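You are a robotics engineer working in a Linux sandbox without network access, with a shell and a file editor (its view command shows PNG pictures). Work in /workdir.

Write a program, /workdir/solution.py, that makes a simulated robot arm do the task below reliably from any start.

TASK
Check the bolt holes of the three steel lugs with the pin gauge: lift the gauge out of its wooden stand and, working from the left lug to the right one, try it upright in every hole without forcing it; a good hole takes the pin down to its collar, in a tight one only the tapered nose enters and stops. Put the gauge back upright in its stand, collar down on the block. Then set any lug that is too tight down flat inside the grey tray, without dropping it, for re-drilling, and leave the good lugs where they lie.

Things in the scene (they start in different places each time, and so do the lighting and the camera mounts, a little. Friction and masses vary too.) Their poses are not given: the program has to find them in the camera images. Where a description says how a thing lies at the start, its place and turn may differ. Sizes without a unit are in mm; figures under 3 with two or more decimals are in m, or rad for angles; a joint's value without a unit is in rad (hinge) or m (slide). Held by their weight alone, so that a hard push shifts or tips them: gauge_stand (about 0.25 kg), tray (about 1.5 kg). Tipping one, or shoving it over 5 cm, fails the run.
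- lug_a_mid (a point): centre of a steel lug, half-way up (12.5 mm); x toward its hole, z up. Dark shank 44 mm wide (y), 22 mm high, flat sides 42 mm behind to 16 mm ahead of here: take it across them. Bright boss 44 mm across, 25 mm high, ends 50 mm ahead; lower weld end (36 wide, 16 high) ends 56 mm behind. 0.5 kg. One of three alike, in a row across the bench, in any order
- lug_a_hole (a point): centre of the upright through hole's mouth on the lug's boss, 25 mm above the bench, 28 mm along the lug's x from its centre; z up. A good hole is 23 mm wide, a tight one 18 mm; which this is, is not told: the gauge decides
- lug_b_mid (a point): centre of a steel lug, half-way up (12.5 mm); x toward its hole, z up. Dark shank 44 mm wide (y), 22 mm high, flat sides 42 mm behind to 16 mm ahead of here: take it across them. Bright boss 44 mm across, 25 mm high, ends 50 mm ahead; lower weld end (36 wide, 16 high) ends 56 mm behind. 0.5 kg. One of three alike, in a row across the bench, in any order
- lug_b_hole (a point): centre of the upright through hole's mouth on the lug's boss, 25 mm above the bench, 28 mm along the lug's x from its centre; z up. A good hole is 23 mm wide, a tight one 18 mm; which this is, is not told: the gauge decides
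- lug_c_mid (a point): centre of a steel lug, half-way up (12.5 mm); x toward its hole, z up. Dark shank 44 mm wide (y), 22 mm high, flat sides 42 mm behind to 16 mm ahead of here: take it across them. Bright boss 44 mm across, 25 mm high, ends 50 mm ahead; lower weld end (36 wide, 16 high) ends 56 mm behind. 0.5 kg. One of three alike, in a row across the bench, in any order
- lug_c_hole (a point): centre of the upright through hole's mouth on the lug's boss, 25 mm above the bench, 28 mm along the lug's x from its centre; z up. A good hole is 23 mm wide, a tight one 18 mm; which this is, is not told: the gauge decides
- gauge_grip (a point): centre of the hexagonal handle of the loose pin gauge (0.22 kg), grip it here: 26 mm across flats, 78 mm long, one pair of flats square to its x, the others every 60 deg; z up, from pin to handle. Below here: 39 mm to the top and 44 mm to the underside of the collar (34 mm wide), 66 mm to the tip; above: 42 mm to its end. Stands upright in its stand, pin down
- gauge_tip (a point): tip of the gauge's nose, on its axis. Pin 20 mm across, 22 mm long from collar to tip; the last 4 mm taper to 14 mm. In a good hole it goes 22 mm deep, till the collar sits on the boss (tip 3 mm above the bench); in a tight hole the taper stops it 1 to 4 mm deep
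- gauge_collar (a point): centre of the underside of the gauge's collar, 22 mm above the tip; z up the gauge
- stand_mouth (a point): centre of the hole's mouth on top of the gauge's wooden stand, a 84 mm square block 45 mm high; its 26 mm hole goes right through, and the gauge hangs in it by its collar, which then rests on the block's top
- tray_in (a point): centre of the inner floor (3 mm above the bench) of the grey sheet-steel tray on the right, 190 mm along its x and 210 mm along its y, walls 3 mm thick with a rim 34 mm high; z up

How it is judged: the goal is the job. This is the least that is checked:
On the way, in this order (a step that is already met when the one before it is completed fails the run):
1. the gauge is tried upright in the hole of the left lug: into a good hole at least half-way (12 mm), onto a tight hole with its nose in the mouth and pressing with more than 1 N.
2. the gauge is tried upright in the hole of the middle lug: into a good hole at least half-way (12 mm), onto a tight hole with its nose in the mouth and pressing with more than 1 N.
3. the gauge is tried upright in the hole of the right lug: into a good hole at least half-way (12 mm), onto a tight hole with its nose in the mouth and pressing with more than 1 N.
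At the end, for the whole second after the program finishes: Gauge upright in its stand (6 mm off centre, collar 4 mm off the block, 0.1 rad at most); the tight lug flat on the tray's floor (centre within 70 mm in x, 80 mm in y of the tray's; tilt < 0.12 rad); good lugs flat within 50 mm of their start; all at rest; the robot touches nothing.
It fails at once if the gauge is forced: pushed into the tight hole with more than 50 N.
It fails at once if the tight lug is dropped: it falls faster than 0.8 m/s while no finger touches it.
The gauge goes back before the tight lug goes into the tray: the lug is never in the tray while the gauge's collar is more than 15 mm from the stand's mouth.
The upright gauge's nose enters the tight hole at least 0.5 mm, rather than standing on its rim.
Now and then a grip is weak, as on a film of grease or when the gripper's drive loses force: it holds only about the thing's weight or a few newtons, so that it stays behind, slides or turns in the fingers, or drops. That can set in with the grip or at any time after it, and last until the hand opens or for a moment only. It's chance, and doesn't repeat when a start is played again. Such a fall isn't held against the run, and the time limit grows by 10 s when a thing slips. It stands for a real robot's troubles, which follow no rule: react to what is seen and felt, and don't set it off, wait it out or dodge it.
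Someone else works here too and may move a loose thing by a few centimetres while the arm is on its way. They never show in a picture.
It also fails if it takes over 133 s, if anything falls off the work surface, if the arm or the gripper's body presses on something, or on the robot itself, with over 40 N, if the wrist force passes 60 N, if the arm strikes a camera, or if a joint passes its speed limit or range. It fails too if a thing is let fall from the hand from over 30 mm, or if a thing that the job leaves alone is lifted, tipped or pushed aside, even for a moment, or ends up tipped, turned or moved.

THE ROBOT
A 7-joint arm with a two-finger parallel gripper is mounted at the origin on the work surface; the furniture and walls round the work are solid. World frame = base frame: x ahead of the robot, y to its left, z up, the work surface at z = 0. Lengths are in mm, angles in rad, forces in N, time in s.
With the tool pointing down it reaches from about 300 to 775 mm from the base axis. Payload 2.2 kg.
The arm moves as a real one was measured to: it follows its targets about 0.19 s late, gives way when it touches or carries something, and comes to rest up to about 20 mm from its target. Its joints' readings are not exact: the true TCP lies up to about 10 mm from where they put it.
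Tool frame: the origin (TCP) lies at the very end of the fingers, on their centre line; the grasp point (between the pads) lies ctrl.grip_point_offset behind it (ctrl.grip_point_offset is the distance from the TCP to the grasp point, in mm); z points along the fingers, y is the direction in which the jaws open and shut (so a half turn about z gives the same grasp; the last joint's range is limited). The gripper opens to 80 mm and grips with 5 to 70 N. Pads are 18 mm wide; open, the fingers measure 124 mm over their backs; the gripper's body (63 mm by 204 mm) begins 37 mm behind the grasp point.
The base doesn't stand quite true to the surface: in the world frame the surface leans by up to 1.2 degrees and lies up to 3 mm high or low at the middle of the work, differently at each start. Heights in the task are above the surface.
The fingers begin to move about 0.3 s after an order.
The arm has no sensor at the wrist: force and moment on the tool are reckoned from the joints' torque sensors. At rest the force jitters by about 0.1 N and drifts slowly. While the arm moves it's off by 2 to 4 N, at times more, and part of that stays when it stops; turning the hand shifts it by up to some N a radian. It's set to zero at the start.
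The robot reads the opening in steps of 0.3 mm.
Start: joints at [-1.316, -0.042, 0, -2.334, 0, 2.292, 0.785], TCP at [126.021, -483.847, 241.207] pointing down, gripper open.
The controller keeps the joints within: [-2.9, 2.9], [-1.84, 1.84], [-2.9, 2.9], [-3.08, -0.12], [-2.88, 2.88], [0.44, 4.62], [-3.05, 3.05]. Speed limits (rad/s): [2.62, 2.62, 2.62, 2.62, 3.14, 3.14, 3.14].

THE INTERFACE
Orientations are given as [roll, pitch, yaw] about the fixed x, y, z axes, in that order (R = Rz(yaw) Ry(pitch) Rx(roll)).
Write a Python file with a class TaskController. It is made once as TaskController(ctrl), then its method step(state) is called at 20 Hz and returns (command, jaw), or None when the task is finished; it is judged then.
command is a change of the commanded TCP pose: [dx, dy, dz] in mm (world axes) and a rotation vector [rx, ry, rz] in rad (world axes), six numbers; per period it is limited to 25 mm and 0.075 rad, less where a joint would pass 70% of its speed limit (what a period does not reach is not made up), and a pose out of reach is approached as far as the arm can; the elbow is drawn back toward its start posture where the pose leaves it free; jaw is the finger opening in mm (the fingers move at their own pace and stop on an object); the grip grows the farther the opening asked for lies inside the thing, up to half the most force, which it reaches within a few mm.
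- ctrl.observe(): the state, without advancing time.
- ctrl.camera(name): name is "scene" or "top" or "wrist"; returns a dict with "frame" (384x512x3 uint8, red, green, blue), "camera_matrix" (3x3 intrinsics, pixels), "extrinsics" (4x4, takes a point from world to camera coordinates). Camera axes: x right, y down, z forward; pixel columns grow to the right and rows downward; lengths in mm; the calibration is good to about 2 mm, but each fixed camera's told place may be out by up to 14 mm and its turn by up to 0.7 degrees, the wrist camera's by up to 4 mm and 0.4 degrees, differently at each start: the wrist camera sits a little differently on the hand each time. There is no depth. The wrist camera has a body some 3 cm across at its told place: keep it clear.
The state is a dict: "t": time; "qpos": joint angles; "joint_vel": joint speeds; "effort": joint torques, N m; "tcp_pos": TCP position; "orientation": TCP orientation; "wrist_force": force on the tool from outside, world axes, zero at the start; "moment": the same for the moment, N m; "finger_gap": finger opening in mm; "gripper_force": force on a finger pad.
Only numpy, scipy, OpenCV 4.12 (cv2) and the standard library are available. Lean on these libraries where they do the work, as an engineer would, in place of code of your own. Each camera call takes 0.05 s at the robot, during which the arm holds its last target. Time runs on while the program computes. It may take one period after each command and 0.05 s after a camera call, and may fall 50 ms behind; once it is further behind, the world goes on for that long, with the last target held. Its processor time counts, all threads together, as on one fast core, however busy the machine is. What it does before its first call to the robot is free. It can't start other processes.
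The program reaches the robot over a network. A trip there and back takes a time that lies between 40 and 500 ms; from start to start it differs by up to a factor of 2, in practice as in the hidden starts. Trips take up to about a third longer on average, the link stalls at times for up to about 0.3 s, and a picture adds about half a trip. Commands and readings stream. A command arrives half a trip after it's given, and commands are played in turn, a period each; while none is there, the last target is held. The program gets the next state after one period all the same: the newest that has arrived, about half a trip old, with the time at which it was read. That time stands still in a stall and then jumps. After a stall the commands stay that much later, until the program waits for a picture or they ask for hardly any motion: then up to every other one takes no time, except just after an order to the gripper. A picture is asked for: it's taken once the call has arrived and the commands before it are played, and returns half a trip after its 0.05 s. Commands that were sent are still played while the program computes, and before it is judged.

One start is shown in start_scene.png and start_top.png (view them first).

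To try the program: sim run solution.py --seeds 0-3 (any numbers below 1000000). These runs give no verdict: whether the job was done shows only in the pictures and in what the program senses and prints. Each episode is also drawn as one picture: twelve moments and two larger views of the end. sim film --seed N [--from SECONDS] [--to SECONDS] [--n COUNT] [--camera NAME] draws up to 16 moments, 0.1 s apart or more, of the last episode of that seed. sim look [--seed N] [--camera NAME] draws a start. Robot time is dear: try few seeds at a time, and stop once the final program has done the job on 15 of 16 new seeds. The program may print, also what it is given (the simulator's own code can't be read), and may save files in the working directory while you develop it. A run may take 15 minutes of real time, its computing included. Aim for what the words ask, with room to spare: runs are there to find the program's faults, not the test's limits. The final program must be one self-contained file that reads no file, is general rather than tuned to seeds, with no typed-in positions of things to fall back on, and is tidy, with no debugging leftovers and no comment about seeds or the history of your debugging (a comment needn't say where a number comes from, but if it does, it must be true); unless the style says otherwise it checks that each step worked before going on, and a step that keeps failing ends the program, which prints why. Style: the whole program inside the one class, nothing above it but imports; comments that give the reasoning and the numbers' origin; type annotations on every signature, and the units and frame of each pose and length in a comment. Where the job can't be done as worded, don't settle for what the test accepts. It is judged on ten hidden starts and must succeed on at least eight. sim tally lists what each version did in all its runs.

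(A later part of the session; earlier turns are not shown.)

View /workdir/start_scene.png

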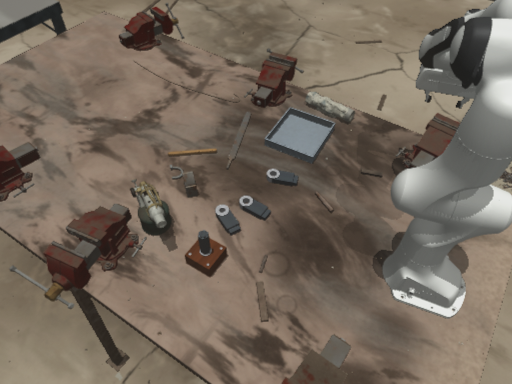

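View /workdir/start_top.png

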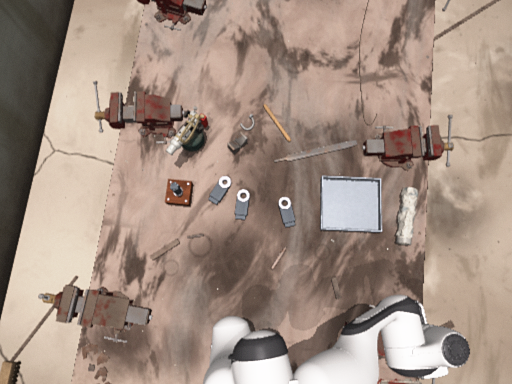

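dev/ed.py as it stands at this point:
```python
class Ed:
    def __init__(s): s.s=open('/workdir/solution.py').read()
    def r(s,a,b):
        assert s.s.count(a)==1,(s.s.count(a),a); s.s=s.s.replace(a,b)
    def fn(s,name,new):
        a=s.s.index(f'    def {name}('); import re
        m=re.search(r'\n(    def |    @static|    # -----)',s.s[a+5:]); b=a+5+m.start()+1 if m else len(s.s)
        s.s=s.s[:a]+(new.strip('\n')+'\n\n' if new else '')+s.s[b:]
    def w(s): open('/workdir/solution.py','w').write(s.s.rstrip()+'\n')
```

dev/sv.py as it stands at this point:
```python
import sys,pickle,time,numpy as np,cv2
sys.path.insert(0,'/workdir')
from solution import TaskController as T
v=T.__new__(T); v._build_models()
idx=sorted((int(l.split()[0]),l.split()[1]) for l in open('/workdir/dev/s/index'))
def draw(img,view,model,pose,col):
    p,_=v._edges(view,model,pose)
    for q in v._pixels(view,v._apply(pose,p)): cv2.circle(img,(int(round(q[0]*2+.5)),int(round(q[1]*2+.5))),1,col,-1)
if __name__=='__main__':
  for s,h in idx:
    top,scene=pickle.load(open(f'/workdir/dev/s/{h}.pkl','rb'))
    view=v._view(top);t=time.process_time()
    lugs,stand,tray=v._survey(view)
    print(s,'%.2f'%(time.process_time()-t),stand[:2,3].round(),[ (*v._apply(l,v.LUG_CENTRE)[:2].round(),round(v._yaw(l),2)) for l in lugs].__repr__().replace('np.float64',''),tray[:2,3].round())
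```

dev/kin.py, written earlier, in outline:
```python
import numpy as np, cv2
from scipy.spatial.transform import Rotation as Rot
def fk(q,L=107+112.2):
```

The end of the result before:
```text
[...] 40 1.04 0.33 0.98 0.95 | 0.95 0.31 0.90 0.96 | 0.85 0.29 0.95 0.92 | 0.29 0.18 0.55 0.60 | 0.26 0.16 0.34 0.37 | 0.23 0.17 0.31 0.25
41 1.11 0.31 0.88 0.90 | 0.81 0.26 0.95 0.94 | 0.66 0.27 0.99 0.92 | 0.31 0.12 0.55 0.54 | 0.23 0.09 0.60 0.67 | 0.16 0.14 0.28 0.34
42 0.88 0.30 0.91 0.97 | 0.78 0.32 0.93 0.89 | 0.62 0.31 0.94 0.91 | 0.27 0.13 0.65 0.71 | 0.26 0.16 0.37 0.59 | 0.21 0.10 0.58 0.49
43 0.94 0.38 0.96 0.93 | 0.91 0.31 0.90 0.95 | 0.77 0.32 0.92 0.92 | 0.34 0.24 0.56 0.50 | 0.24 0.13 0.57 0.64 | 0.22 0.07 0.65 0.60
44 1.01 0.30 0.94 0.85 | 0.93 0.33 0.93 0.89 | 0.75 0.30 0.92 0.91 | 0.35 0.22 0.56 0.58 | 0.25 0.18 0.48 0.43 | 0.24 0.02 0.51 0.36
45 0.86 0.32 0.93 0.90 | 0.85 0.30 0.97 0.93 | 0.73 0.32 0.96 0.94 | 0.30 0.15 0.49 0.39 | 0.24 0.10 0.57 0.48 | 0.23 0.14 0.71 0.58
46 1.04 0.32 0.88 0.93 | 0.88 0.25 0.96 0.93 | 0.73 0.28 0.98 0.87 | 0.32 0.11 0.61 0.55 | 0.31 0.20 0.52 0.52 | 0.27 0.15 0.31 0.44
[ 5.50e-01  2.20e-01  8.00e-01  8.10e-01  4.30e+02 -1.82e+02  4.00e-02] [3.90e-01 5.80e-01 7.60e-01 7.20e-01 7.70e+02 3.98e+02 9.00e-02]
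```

```bash
cd /workdir/dev && cat > e.py <<'E'
from ed import Ed
e=Ed()
e.r('''        # Of the best rings, the lugs are those with a cool, dark shank on one side.
''','''        # Of the best rings, the lugs are those with a cool shank on one side and a lug's outline. The
        # marks for ring and shank are capped, so that clutter cannot win by one of them alone.
''')
e.r('''            found.append((min(score, 0.5) + 2 * max(shanks), self._pose(spot[0], (0, 0, yaws[np.argmax(shanks)]))))
''','''            pose, match = self._locate(view, self.lug_model, self._pose(spot[0], (0, 0, yaws[np.argmax(shanks)])),
                                       3, 0.2, height_known=True)
            found.append((min(score, 0.6) + min(max(shanks), 0.25) + match,
                          self._pose([*pose[:2, 3], 25.0], (0, 0, self._yaw(pose)))))
''')
e.r('''        if found[2][0] < 0.7 or''','''        self.dbg=(found,stands,trays,places)
        if found[2][0] < 0.7 or''')
e.w()
E
python3 e.py; cat > sv4.py <<'E'
from sv import *
import glob
A=[]
def one(name,shot):
    lugs,stand,tray=v._survey(v._view(shot))
    f,st,tr,places=v.dbg
    sp=places(5.,45.);s2=st[np.linalg.norm(sp-stand[:3,3],axis=1)>90].max()
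    sp=places(8.,34.);t2=tr[np.linalg.norm(sp-tray[:3,3],axis=1)>150].max()
    A.append((f[2][0],f[3][0],st.max(),s2,tr.max(),t2));print(name,np.round(A[-1],2))
for s,h in idx:
    top,scene=pickle.load(open(f'/workdir/dev/s/{h}.pkl','rb'));one(s,top)
for p in sorted(glob.glob('../pics/look_*.png')):
    im=cv2.imread(p)[...,::-1]
    if im.shape[:2]!=(384,512): im=cv2.resize(im,(512,384),interpolation=cv2.INTER_AREA)
    n=int(p.split('_')[-1][:-4])
    if n<10 or n>45: one(p,{**top,'frame':np.ascontiguousarray(im)})
A=np.array(A);print(A.min(0),A.max(0))
E
python3 sv4.py
```

```text
11 [1.72 1.11 0.31 0.1  0.3  0.14]
12 [1.75 1.17 0.32 0.11 0.22 0.15]
13 [1.73 1.19 0.3  0.07 0.25 0.15]
14 [1.76 1.17 0.32 0.09 0.26 0.16]
15 [1.77 1.19 0.29 0.1  0.28 0.1 ]
16 [1.72 1.06 0.38 0.11 0.26 0.14]
17 [1.79 1.11 0.28 0.1  0.28 0.1 ]
18 [1.76 1.19 0.34 0.11 0.29 0.13]
19 [1.76 0.99 0.25 0.08 0.26 0.12]
20 [1.62 1.22 0.28 0.07 0.25 0.13]
21 [1.78 0.97 0.23 0.09 0.3  0.13]
22 [1.74 1.12 0.37 0.11 0.32 0.13]
23 [1.73 0.88 0.32 0.12 0.28 0.15]
24 [1.78 1.14 0.37 0.1  0.26 0.13]
25 [1.77 1.11 0.25 0.08 0.26 0.1 ]
26 [1.8  1.21 0.31 0.08 0.24 0.13]
27 [1.76 1.29 0.36 0.09 0.25 0.16]
28 [1.72 1.15 0.36 0.09 0.27 0.11]
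29 [1.71 1.12 0.34 0.08 0.24 0.12]
30 [1.65 1.06 0.28 0.08 0.27 0.12]
31 [1.73 0.96 0.34 0.09 0.26 0.09]
32 [1.81 1.1  0.39 0.12 0.27 0.14]
33 [1.73 1.14 0.36 0.08 0.24 0.16]
34 [1.79 1.02 0.24 0.1  0.29 0.1 ]
35 [1.77 0.98 0.25 0.09 0.28 0.09]
36 [1.75 1.09 0.34 0.1  0.29 0.13]
37 [1.78 1.15 0.35 0.1  0.28 0.14]
38 [1.79 1.01 0.31 0.1  0.28 0.1 ]
39 [1.73 0.95 0.37 0.11 0.3  0.13]
40 [1.75 1.02 0.3  0.1  0.31 0.11]
41 [1.73 0.98 0.32 0.08 0.27 0.12]
42 [1.76 1.06 0.25 0.1  0.29 0.1 ]
43 [1.75 1.14 0.37 0.11 0.26 0.13]
44 [1.77 1.13 0.33 0.12 0.33 0.13]
45 [1.78 1.08 0.34 0.09 0.28 0.14]
46 [1.73 1.19 0.34 0.12 0.3  0.12]
../pics/look_1.png [1.75 1.1  0.33 0.11 0.29 0.1 ]
../pics/look_2.png [1.68 1.02 0.33 0.09 0.28 0.12]
../pics/look_3.png [1.77 1.09 0.36 0.1  0.23 0.11]
../pics/look_4.png [1.72 1.23 0.36 0.11 0.3  0.15]
../pics/look_46.png [1.75 1.11 0.35 0.1  0.31 0.12]
../pics/look_47.png [1.81 1.29 0.36 0.11 0.28 0.12]
../pics/look_48.png [1.8  1.18 0.27 0.11 0.31 0.1 ]
../pics/look_5.png [1.74 1.13 0.33 0.11 0.3  0.11]
../pics/look_6.png [1.81 1.09 0.3  0.11 0.29 0.1 ]
Traceback (most recent call last):
  File "/workdir/dev/sv4.py", line 16, in <module>
    if n<10 or n>45: one(p,{**top,'frame':np.ascontiguousarray(im)})
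                     ~~~^^^^^^^^^^^^^^^^^^^^^^^^^^^^^^^^^^^^^^^^^^^^
  File "/workdir/dev/sv4.py", line 5, in one
    lugs,stand,tray=v._survey(v._view(shot))
                    ~~~~~~~~~^^^^^^^^^^^^^^^
  File "/workdir/solution.py", line 1186, in _survey
    raise RuntimeError("the top picture does not show three lugs, the stand and the tray")
RuntimeError: the top picture does not show three lugs, the stand and the tray
```

```bash
cd /workdir && python3 -c "
import cv2
print(cv2.imread('pics/look_9.png').shape,cv2.imread('pics/look_6.png').shape, cv2.imread('pics/look_10.png').shape)
a=[cv2.imread(f'pics/look_{i}.png') for i in (6,9,10)];a=[cv2.resize(x,(512,384)) for x in a]
import numpy as np;cv2.imwrite('m.png',np.hstack(a))"; ls pics | head -70
```

View /workdir/m.png

```text
(384, 512, 3) (384, 512, 3) (384, 512, 3)
film_12_3.png
film_12_4.png
film_12_5.png
film_12_6.png
film_13_9.png
film_14_7.png
film_15_10.png
film_16_8.png
film_17_9.png
film_18_10.png
film_19_11.png
film_1_1.png
film_20_30.png
film_2_1.png
film_4_1.png
film_4_2.png
film_8_2.png
film_8_3.png
film_8_4.png
film_8_5.png
look_1.png
look_10.png
look_11.png
look_12.png
look_13.png
look_14.png
look_15.png
look_16.png
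look_17.png
look_18.png
look_19.png
look_2.png
look_20.png
look_21.png
look_22.png
look_23.png
look_24.png
look_25.png
look_26.png
look_27.png
look_28.png
look_29.png
look_3.png
look_30.png
look_31.png
look_32.png
look_33.png
look_34.png
look_35.png
look_36.png
look_37.png
look_38.png
look_39.png
look_4.png
look_40.png
look_41.png
look_42.png
look_43.png
look_44.png
look_45.png
look_46.png
look_47.png
look_48.png
look_5.png
look_6.png
look_7.png
look_8.png
look_9.png
part_0_10.png
part_1_7.png
```

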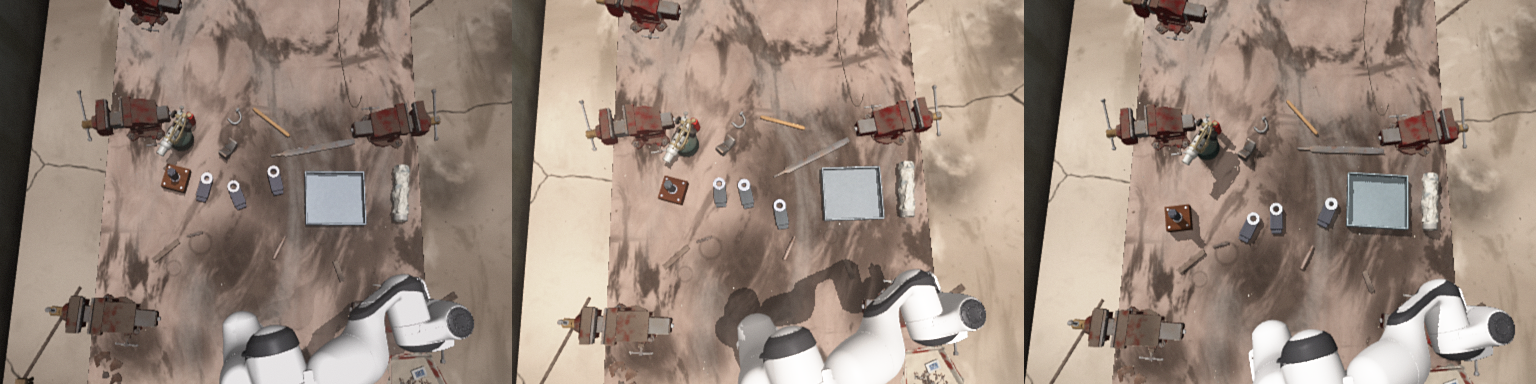

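```bash
cd /workdir/dev && cat rec.py mk.py; ls -t d | head -30; cat > ms.py <<'E'
from kin import *
import pickle,glob,os,cv2
for f in sorted(glob.glob('d/r_*.pkl'),key=os.path.getmtime)[-14:]:
    D=pickle.load(open(f,'rb'));t=np.array([l[0]['t'] for l in D['L']]);o=[]
    for cam,c,st,held in D['P'][3:]:
        i=np.searchsorted(t,st['t'])-1;g=D['L'][i][1]
        R=Rot.from_euler('xyz',st['orientation']).as_matrix()
        o.append((np.linalg.norm(st['tcp_pos']-g[:3,3]),np.linalg.norm(cv2.Rodrigues(R@g[:3,:3].T)[0])))
    o=np.array(o);print(f,np.sort(o[:,0])[-5:].round(1),np.sort(o[:,1])[-4:].round(3),'trim',np.abs([l[2] for l in D['L']]).max(0).round(2),'F',max(np.linalg.norm(l[0]['wrist_force']) for l in D['L']).round(1))
E
python3 ms.py
```

```text
import numpy as np, pickle, hashlib, time, os
_ns={}
exec(compile(open('/workdir/solution.py').read(),'solution.py','exec'),_ns)
class TaskController(_ns['TaskController']):
    def __init__(s,ctrl):
        s.L=[];s.P=[];s.F=[];s.M=[];s.name=None;super().__init__(ctrl)
    def _shoot(s,cam):
        r=super()._shoot(cam);s.P.append((cam,r,dict(s.state),None if s.held is None else s.held.copy()))
        if s.name is None: s.name=hashlib.md5(r['extrinsics'].round(0).tobytes()+str(time.time()).encode()).hexdigest()[:4];print('log',s.name)
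        return r
    def _fit(s,view,model,guess,*a):
        r=super()._fit(view,model,guess,*a)
        s.F.append((len(s.P)-1,[k for k in('lug','gauge','stand','tray') if getattr(s,k+'_model') is model][0],guess,r[0],r[1],view.tool));return r
    def _say(s,t): s.M.append((s.state['t'],t));super()._say(t)
    def dump(s):
        pickle.dump(dict(L=s.L,P=s.P,F=s.F,M=s.M,mount=s.mount,pads=s.pads),open(f'/workdir/dev/d/r_{s.name}.pkl','wb'))
    def step(s,st):
        try: r=super().step(st)
        except Exception: s.dump();raise
        s.L.append((dict(st),s.goal.copy(),s.trim.copy(),s.misses[-1].copy(),s.dither,s.jaw))
        if r is None: print('trip %.2f'%np.median(s.trips),'pads',s.pads.round(1))
        if r is None or len(s.L)%400==0: s.dump()
        return r
import sys
base=open('rec.py').read()
def mk(name,cond,extra=10,dur=14):
    open(f'inj_{name}.py','w').write(base+f'''
_B=TaskController
class TaskController(_B):
    n=0;done=False
    def step(s,st):
        r=super().step(st)
        if r is None: return r
        v=sum(m.endswith(('good','tight')) for _,m in s.M);back=any('back in' in m for _,m in s.M);sp=s.speed
        if not s.done and s.held is not None and ({cond}):
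            s.done=True;s.n={dur};print('INJECT at %.1f'%st['t'])
        if s.n>0:
            s.n-=1;st2=s.state
            return r[0],s.width+{extra}
        return r
''')
mk('A',"v==1 and abs(sp[1])>20")
mk('B',"v>=1 and s.M[-1][1].endswith('good') and sp[2]>1")
mk('C',"back and s.width>40 and abs(sp[1])>150")
mk('D',"v==3 and sp[1]>150")
r_9391.pkl
r_a0a3.pkl
r_9570.pkl
r_67e5.pkl
r_ae65.pkl
r_bb3c.pkl
r_ece8.pkl
r_4494.pkl
r_6a96.pkl
r_88c0.pkl
r_0a40.pkl
r_0e7a.pkl
r_0090.pkl
r_a6a6.pkl
r_987c.pkl
r_913a.pkl
p2.pkl
p1.pkl
d/r_a6a6.pkl [5.  6.  6.5 6.8 8.3] [0.014 0.014 0.016 0.017] trim [1.16 0.92 5.65 0.   0.01 0.  ] F 8.0
d/r_0090.pkl [4.9 5.9 6.9 7.3 8.9] [0.017 0.018 0.019 0.021] trim [1.36 1.38 5.73 0.   0.01 0.  ] F 11.2
d/r_0e7a.pkl [5.3 6.  6.2 8.1 8.7] [0.014 0.016 0.017 0.017] trim [2.39 1.96 5.51 0.   0.01 0.  ] F 7.6
d/r_0a40.pkl [5.9 6.6 7.  7.8 8.9] [0.019 0.02  0.02  0.02 ] trim [1.35 1.07 5.23 0.   0.01 0.  ] F 9.9
d/r_88c0.pkl [6.2 6.5 6.8 7.4 8.3] [0.018 0.018 0.021 0.022] trim [1.69 1.97 5.66 0.01 0.01 0.  ] F 21.6
d/r_6a96.pkl [4.6 5.1 6.2 7.3 8.7] [0.017 0.018 0.019 0.026] trim [1.27 1.24 5.45 0.   0.01 0.  ] F 11.6
d/r_4494.pkl [6.2 6.7 7.  7.9 8.6] [0.016 0.018 0.019 0.021] trim [1.6  1.47 5.55 0.01 0.01 0.  ] F 11.6
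d/r_ece8.pkl [3.3 4.5 7.9 8.6 9.3] [0.019 0.019 0.02  0.026] trim [1.25 1.22 4.79 0.   0.01 0.  ] F 8.9
d/r_bb3c.pkl [5.5 5.7 7.8 8.9 9.7] [0.017 0.017 0.019 0.019] trim [1.82 1.28 5.42 0.   0.01 0.  ] F 10.6
d/r_ae65.pkl [5.6 5.9 6.4 7.1 8.4] [0.018 0.019 0.019 0.022] trim [1.36 1.78 4.91 0.   0.01 0.  ] F 17.6
d/r_67e5.pkl [5.8 6.9 7.1 7.2 8.9] [0.04  0.041 0.045 0.057] trim [5.42 4.79 7.13 0.03 0.03 0.  ] F 8.8
d/r_9570.pkl [5.9 6.1 7.8 8.9 9.8] [0.017 0.017 0.019 0.019] trim [1.94 1.17 5.39 0.   0.01 0.  ] F 9.4
d/r_a0a3.pkl [6.  7.1 7.3 7.5 8.7] [0.018 0.018 0.02  0.02 ] trim [1.32 1.1  5.01 0.   0.01 0.  ] F 9.9
d/r_9391.pkl [ 9.3 46.2 49.7 53.7 73.5] [0.406 0.408 0.409 0.453] trim [15.   15.    8.56  0.05  0.05  0.  ] F 11.0
```

```bash
cd /workdir/dev && cat > e.py <<'E'
from ed import Ed
e=Ed()
e.r('''        self.dbg=(found,stands,trays,places)
''','')
e.r('''        # In sample pictures true things scored over 0.9, 0.2 and 0.2.
        if found[2][0] < 0.7 or''','''        # In sample pictures lugs scored over 1.6 and clutter under 1.3; the stand and the tray over 0.2.
        if found[2][0] < 1.35 or''')
e.r('''        # The hand turns in the open space on the robot's side of the stand, and then leans in the arm's own plane.
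''','''        # The hand turns in the open space on the robot's side of the stand. It then leans to the outer
        # side of the row, and across the arm's plane, in which the wrist would stretch out and lose an axis.
''')
e.r('''                                              bearing + np.pi), 220)''','''                                              bearing + 2.14), 220)''')
e.r('''        length, angle = np.linalg.norm(change[:3] * [1, start[0], 1]), np.linalg.norm(change[3:])
''','''        # Leaning counts double, since the wrist's joints then turn much faster than the hand does.
        length, angle = np.linalg.norm(change[:3] * [1, start[0], 1]), np.linalg.norm(change[3:] * [1, 2, 2])
''')
e.fn('_look','''
    def _look(self, camera: str = "wrist") -> Generator[None, None, SimpleNamespace]:
        """Let the arm come to rest at its goal and take a picture; in a wrist picture the fingers are blanked out."""
        for _ in range(self.TRIES):
            yield from self._tick()
            self.fine = False
            for _ in range(4):  # the dither dies away, and the arm catches up
                yield from self._tick()
            shot = self._shoot(camera)
            if not (yield from self._make_up()):
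                break
        view = self._view(shot)
        if camera == "wrist":
            view.tool = np.linalg.inv(self.mount @ shot["extrinsics"])
            # A finger is some 20 mm wide and 25 mm thick; 3 mm more cover the error of the camera's mount.
            middle = self.state["finger_gap"] / 2 + 13
            self._blank(view, [(self._rectangle(-13, 13, 15, self.pads[1] + side * middle), -45.0, 2.0)
                               for side in (-1, 1)], view.tool)
        return view

    def _make_up(self) -> Generator[None, None, bool]:
        """With the arm at rest: make up for motion that it dropped at a joint's speed limit. Returns whether it did."""
        target, tool = self.goal, self._tool()
        short = tool @ np.linalg.inv(target)
        # Otherwise the arm rests within some 10 mm and 0.06 rad of its goal.
        if not self.free or (np.linalg.norm(tool[:3, 3] - target[:3, 3]) < 20
                             and np.linalg.norm(cv2.Rodrigues(short[:3, :3])[0]) < 0.1):
            return False
        if np.linalg.norm(self.state["wrist_force"]) > self.load + 8:  # N, twice the error of the reading
            self.goal = tool
            raise RuntimeError("something holds the hand back")
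        self.goal, self.sent = tool, short @ self.sent
        yield from self._glide(target, 100)
        return True
''')
e.w()
E
python3 e.py; cd ..; (sim run dev/inj_D.py --seeds 10 > dev/oD.txt 2>&1 & sim run dev/inj_A.py --seeds 42 > dev/oA.txt 2>&1 & sim run dev/inj_R.py --seeds 12 > dev/oR.txt 2>&1 &  sim run dev/inj_R.py --seeds 11 > dev/oR2.txt 2>&1 & wait); tail -n 40 dev/o{D,A,R,R2}.txt
```

```text
==> dev/oD.txt <==
seed 10: ran (100.1 s, 1.51 s of it while the program computed)
  peaks (forces smoothed over 0.04 s; joint_speed as a share of its limit): {'wrist_N': 8.51, 'joint_speed': 0.44}
  printed:
    log 995b
      19.6 s  lug 1: 21.8 mm deep, 1.2 mm off centre, 5 N: good
      27.0 s  lug 2: 3.0 mm deep, 1.0 mm off centre, 7 N: tight
      35.2 s  lug 3: 22.5 mm deep, 1.2 mm off centre, 6 N: good
    INJECT at 37.4
      38.0 s  the grip has gone slack
      38.9 s  the hand has lost what it held; trying again
      42.8 s  the gauge lies at [555. -13.  20.]
      79.5 s  the gauge is back in its stand
      98.6 s  lug 2 lies flat in the tray
      98.6 s  done: gauge in its stand, 1 lug(s) in the tray
    trip 0.21 pads [ 0.  -2.2 -8.8]
seed 10 drawn, picture: /workdir/pics/film_58_10.png
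1 run

==> dev/oA.txt <==
seed 42: ran (114.17 s, 1.72 s of it while the program computed)
  peaks (forces smoothed over 0.04 s; joint_speed as a share of its limit): {'wrist_N': 7.36, 'joint_speed': 0.45}
  printed:
    log e599
      19.9 s  lug 1: 21.1 mm deep, 1.1 mm off centre, 4 N: good
    INJECT at 21.8
      22.3 s  the grip has gone slack
      23.4 s  the gauge is not to be seen in the hand (match 0.15); trying again
      23.5 s  the hand has lost what it held; trying again
      26.8 s  the gauge lies at [662.  22.  23.]
      67.1 s  lug 2: 3.8 mm deep, 1.3 mm off centre, 6 N: tight
      68.6 s  the gauge has slipped in the fingers
      75.6 s  lug 3: 22.6 mm deep, 1.3 mm off centre, 6 N: good
      75.6 s  taking a new grip
      92.0 s  the gauge is back in its stand
     112.7 s  lug 2 lies flat in the tray
     112.7 s  done: gauge in its stand, 1 lug(s) in the tray
    trip 0.26 pads [ 0.  -1.6 -8.8]
seed 42 drawn, picture: /workdir/pics/film_57_42.png
1 run

==> dev/oR.txt <==
seed 12: ran (88.02 s, 1.18 s of it while the program computed)
  peaks (forces smoothed over 0.04 s; joint_speed as a share of its limit): {'wrist_N': 9.23, 'joint_speed': 0.38}
  printed:
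    log 5ea6
      20.4 s  lug 1: 21.3 mm deep, 1.0 mm off centre, 6 N: good
      28.9 s  lug 2: 2.2 mm deep, 0.3 mm off centre, 10 N: tight
      37.2 s  lug 3: 21.8 mm deep, 1.0 mm off centre, 5 N: good
      49.5 s  the gauge is back in its stand
      69.7 s  lug 2 lies flat in the tray
      86.5 s  lug 3 lies flat in the tray
      86.5 s  done: gauge in its stand, 2 lug(s) in the tray
    trip 0.27 pads [ 0.  -0.  -8.8]
seed 12 drawn, picture: /workdir/pics/film_60_12.png
1 run

==> dev/oR2.txt <==
seed 11: ran (86.18 s, 1.09 s of it while the program computed)
  peaks (forces smoothed over 0.04 s; joint_speed as a share of its limit): {'wrist_N': 8.1, 'joint_speed': 0.37}
  printed:
    log 238a
      22.6 s  lug 1: 21.2 mm deep, 0.9 mm off centre, 7 N: good
      31.7 s  lug 2: 20.9 mm deep, 1.2 mm off centre, 6 N: good
      40.7 s  lug 3: 2.7 mm deep, 0.6 mm off centre, 8 N: tight
      53.8 s  the gauge is back in its stand
      64.4 s  the grip has gone slack
      65.2 s  the hand has lost what it held; trying again
      84.6 s  lug 3 lies flat in the tray
      84.6 s  done: gauge in its stand, 1 lug(s) in the tray
    trip 0.36 pads [ 0.   0.9 -8.8]
seed 11 drawn, picture: /workdir/pics/film_59_11.png
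1 run
```

View /workdir/pics/film_58_10.png

View /workdir/pics/film_57_42.png

View /workdir/pics/film_60_12.png

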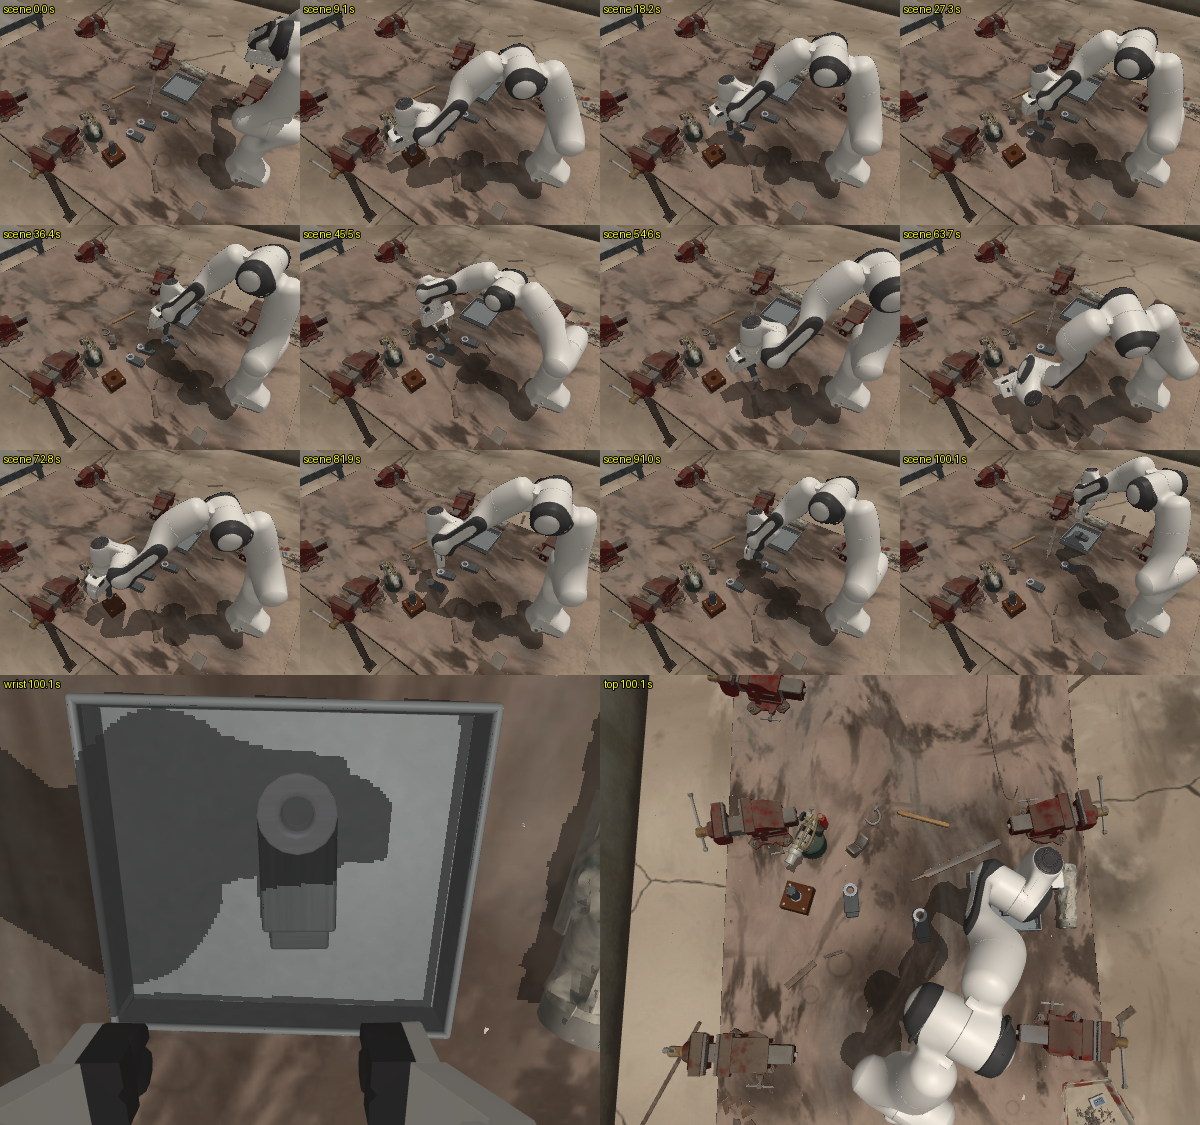

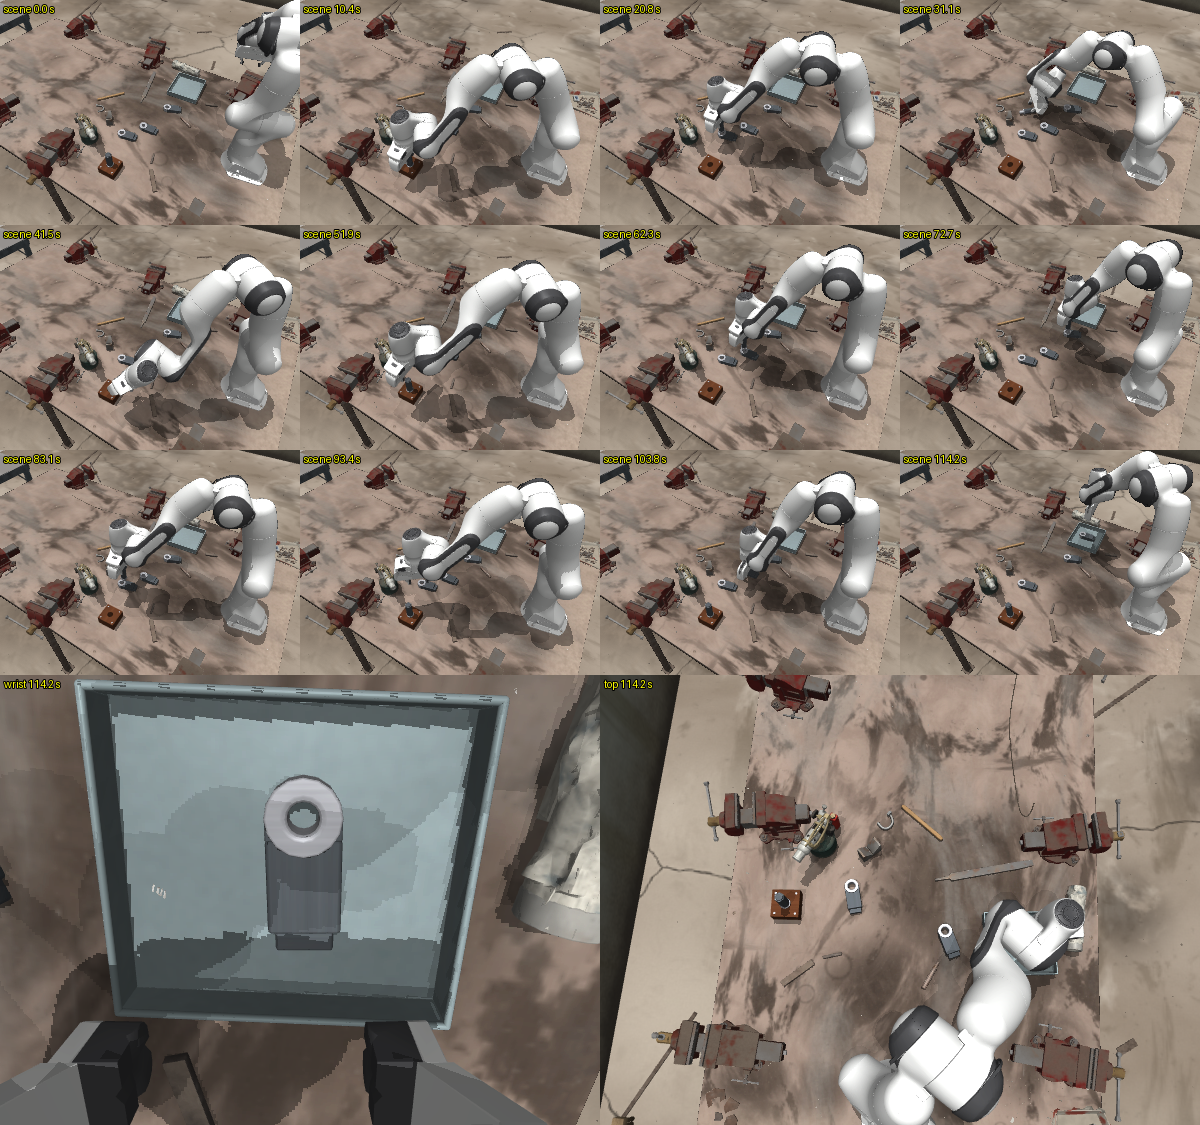

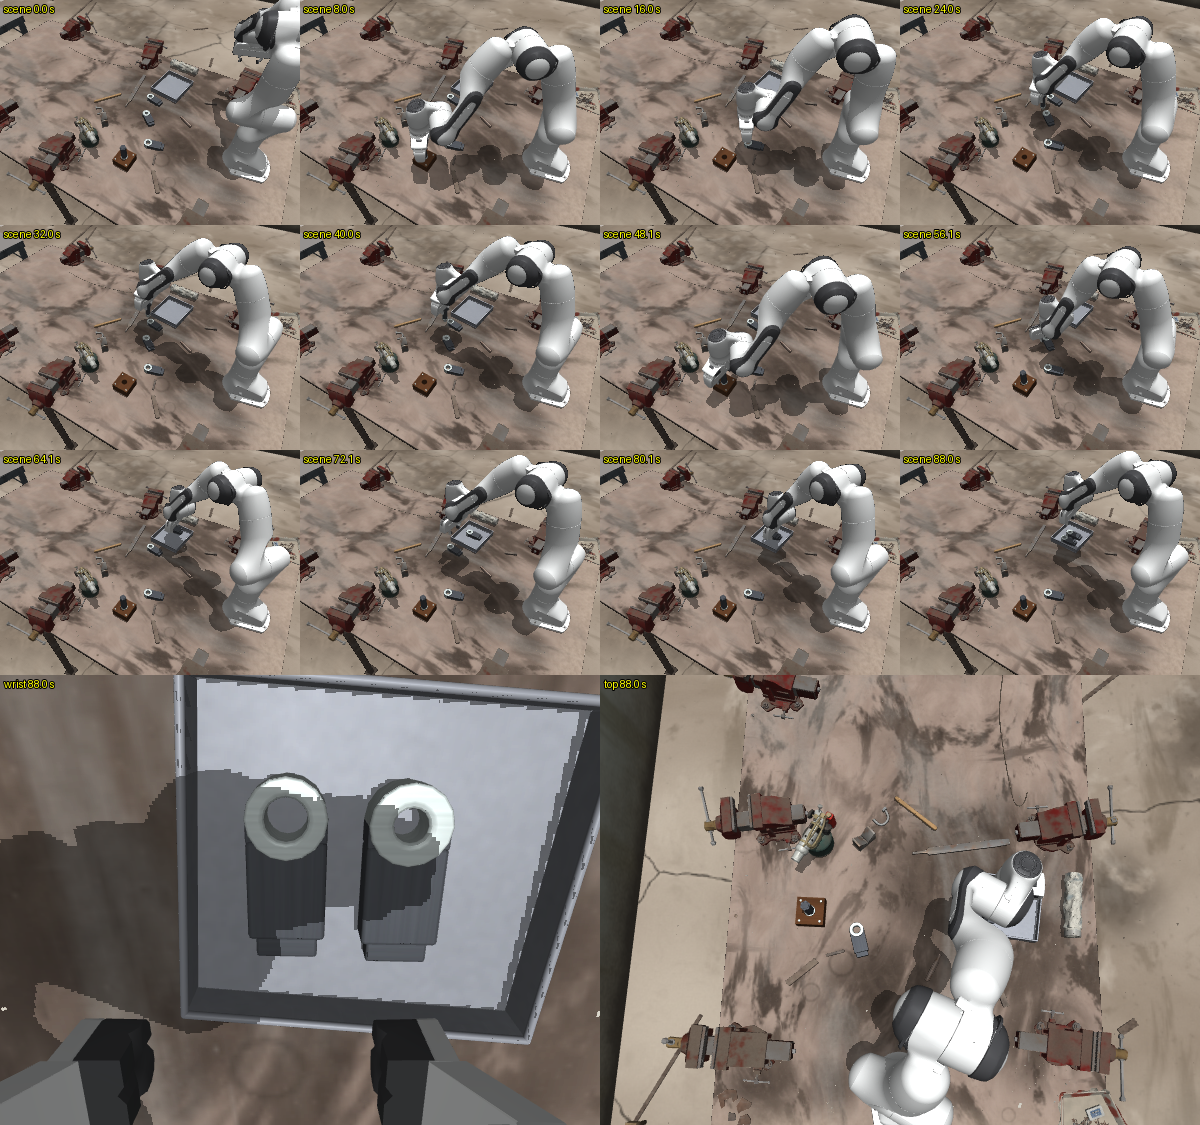

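```bash
cd /workdir/dev && python3 show.py 238a 55 90 && cp ../m2.png ../m3.png && python3 show.py e599 50 93
```

View /workdir/m2.png

View /workdir/m3.png

```text
18 57.9 lug 0.91 [ 508.918 -188.153   24.618] [-0.017 -0.002] -0.411
19 59.8 lug 0.86 [ 508.914 -188.327   25.19 ] [-0.017  0.004] -0.395
20 68.7 lug 0.92 [ 510.298 -185.494   25.149] [-0.018  0.004] -0.393
21 70.8 lug 0.88 [ 510.098 -184.819   24.972] [-0.015  0.008] -0.381
22 76.3 lug 0.63 [ 508.523 -184.331   81.908] [-0.027  0.017] -0.385
23 78.4 tray 0.86 [ 515.962 -345.957   34.   ] [0. 0.] -0.036
24 79.3 lug 0.81 [ 561.626 -351.673   75.312] [ 0.015 -0.005] -0.045
25 84.6 tray 0.70 [ 517.436 -352.756   31.027] [-0.017  0.021] -0.066
25 84.6 lug 0.89 [ 563.151 -352.364   25.586] [-0.006 -0.003] -0.057
15 52.6 gauge 0.72 [509.807 351.006  54.981] [-0.017 -0.02 ] -0.087 tip in tool [ -5.597   6.141 159.928] [ 0.022 -0.03 ]
15 52.6 stand 0.96 [508.354 350.099  56.369] [-0.01  -0.019] 0.025
16 54.4 gauge 0.77 [508.708 351.131  57.46 ] [-0.027 -0.012] 3.030 tip in tool [-2.461  0.656 67.819] [0.017 0.002]
17 58.6 gauge 0.92 [508.927 351.181  96.189] [ 0.003 -0.02 ] -3.028 tip in tool [-0.191 -1.047 77.649] [-0.028 -0.009]
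18 61.2 lug 0.86 [503.919  51.861  31.75 ] [-0.008 -0.006] 0.034
18 61.2 gauge 0.94 [525.832  47.214  94.818] [ 0.014 -0.001] -3.013 tip in tool [-0.258 -0.992 78.072] [-0.031 -0.011]
19 67.1 lug 0.84 [506.016  51.391  31.664] [-0.029 -0.008] 0.060
19 67.1 gauge 0.89 [506.669  50.741  49.897] [-0.026 -0.015] -3.004 tip in tool [-0.761 -1.306 77.928] [-0.025 -0.007]
20 68.6 gauge 0.87 [503.13   51.905  79.696] [-0.006 -0.025] -3.011 tip in tool [-0.288 -0.869 78.339] [-0.032 -0.015]
21 70.6 lug 0.87 [ 459.25  -140.791   29.122] [-0.014  0.001] 0.398
21 70.6 gauge 0.91 [ 476.959 -145.698   77.738] [ 0.003 -0.002] -3.043 tip in tool [-0.299 -0.87  78.016] [-0.03  -0.013]
22 75.6 gauge 0.83 [ 459.73  -141.098   28.498] [-0.008 -0.015] -3.039 tip in tool [ 0.555 -0.91  77.371] [-0.036 -0.009]
22 75.6 lug 0.83 [ 458.369 -141.036   29.073] [-0.023 -0.008] 0.409
23 77.5 gauge 0.94 [ 459.659 -141.057   29.443] [-0.01  -0.008] -3.033 tip in tool [ 0.043 -2.594 75.829] [-0.002  0.012]
24 81.2 gauge 0.83 [ 458.951 -140.439   91.302] [-0.003 -0.006] -3.045 tip in tool [ 0.298 -1.834 76.229] [-0.005  0.002]
25 84.4 gauge 0.93 [528.109 355.16   97.57 ] [-0.017 -0.016] -3.043 tip in tool [ 0.296 -1.989 76.198] [-0.003  0.004]
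25 84.4 stand 0.99 [508.341 350.07   56.381] [-0.01  -0.019] 0.024
26 89.4 gauge 0.90 [508.306 350.12   55.208] [-0.012 -0.02 ] -3.047 tip in tool [ 0.477 -1.971 76.105] [-0.006  0.003]
26 89.4 stand 1.00 [508.381 349.852  56.316] [-0.009 -0.016] 0.024
27 92.0 gauge 0.91 [508.244 350.389  55.722] [-0.009 -0.016] -3.038 tip in tool [ -1.203  -0.3   153.988] [-0.008  0.   ]
27 92.0 stand 0.95 [508.47  350.091  56.525] [-0.009 -0.017] 0.024
```

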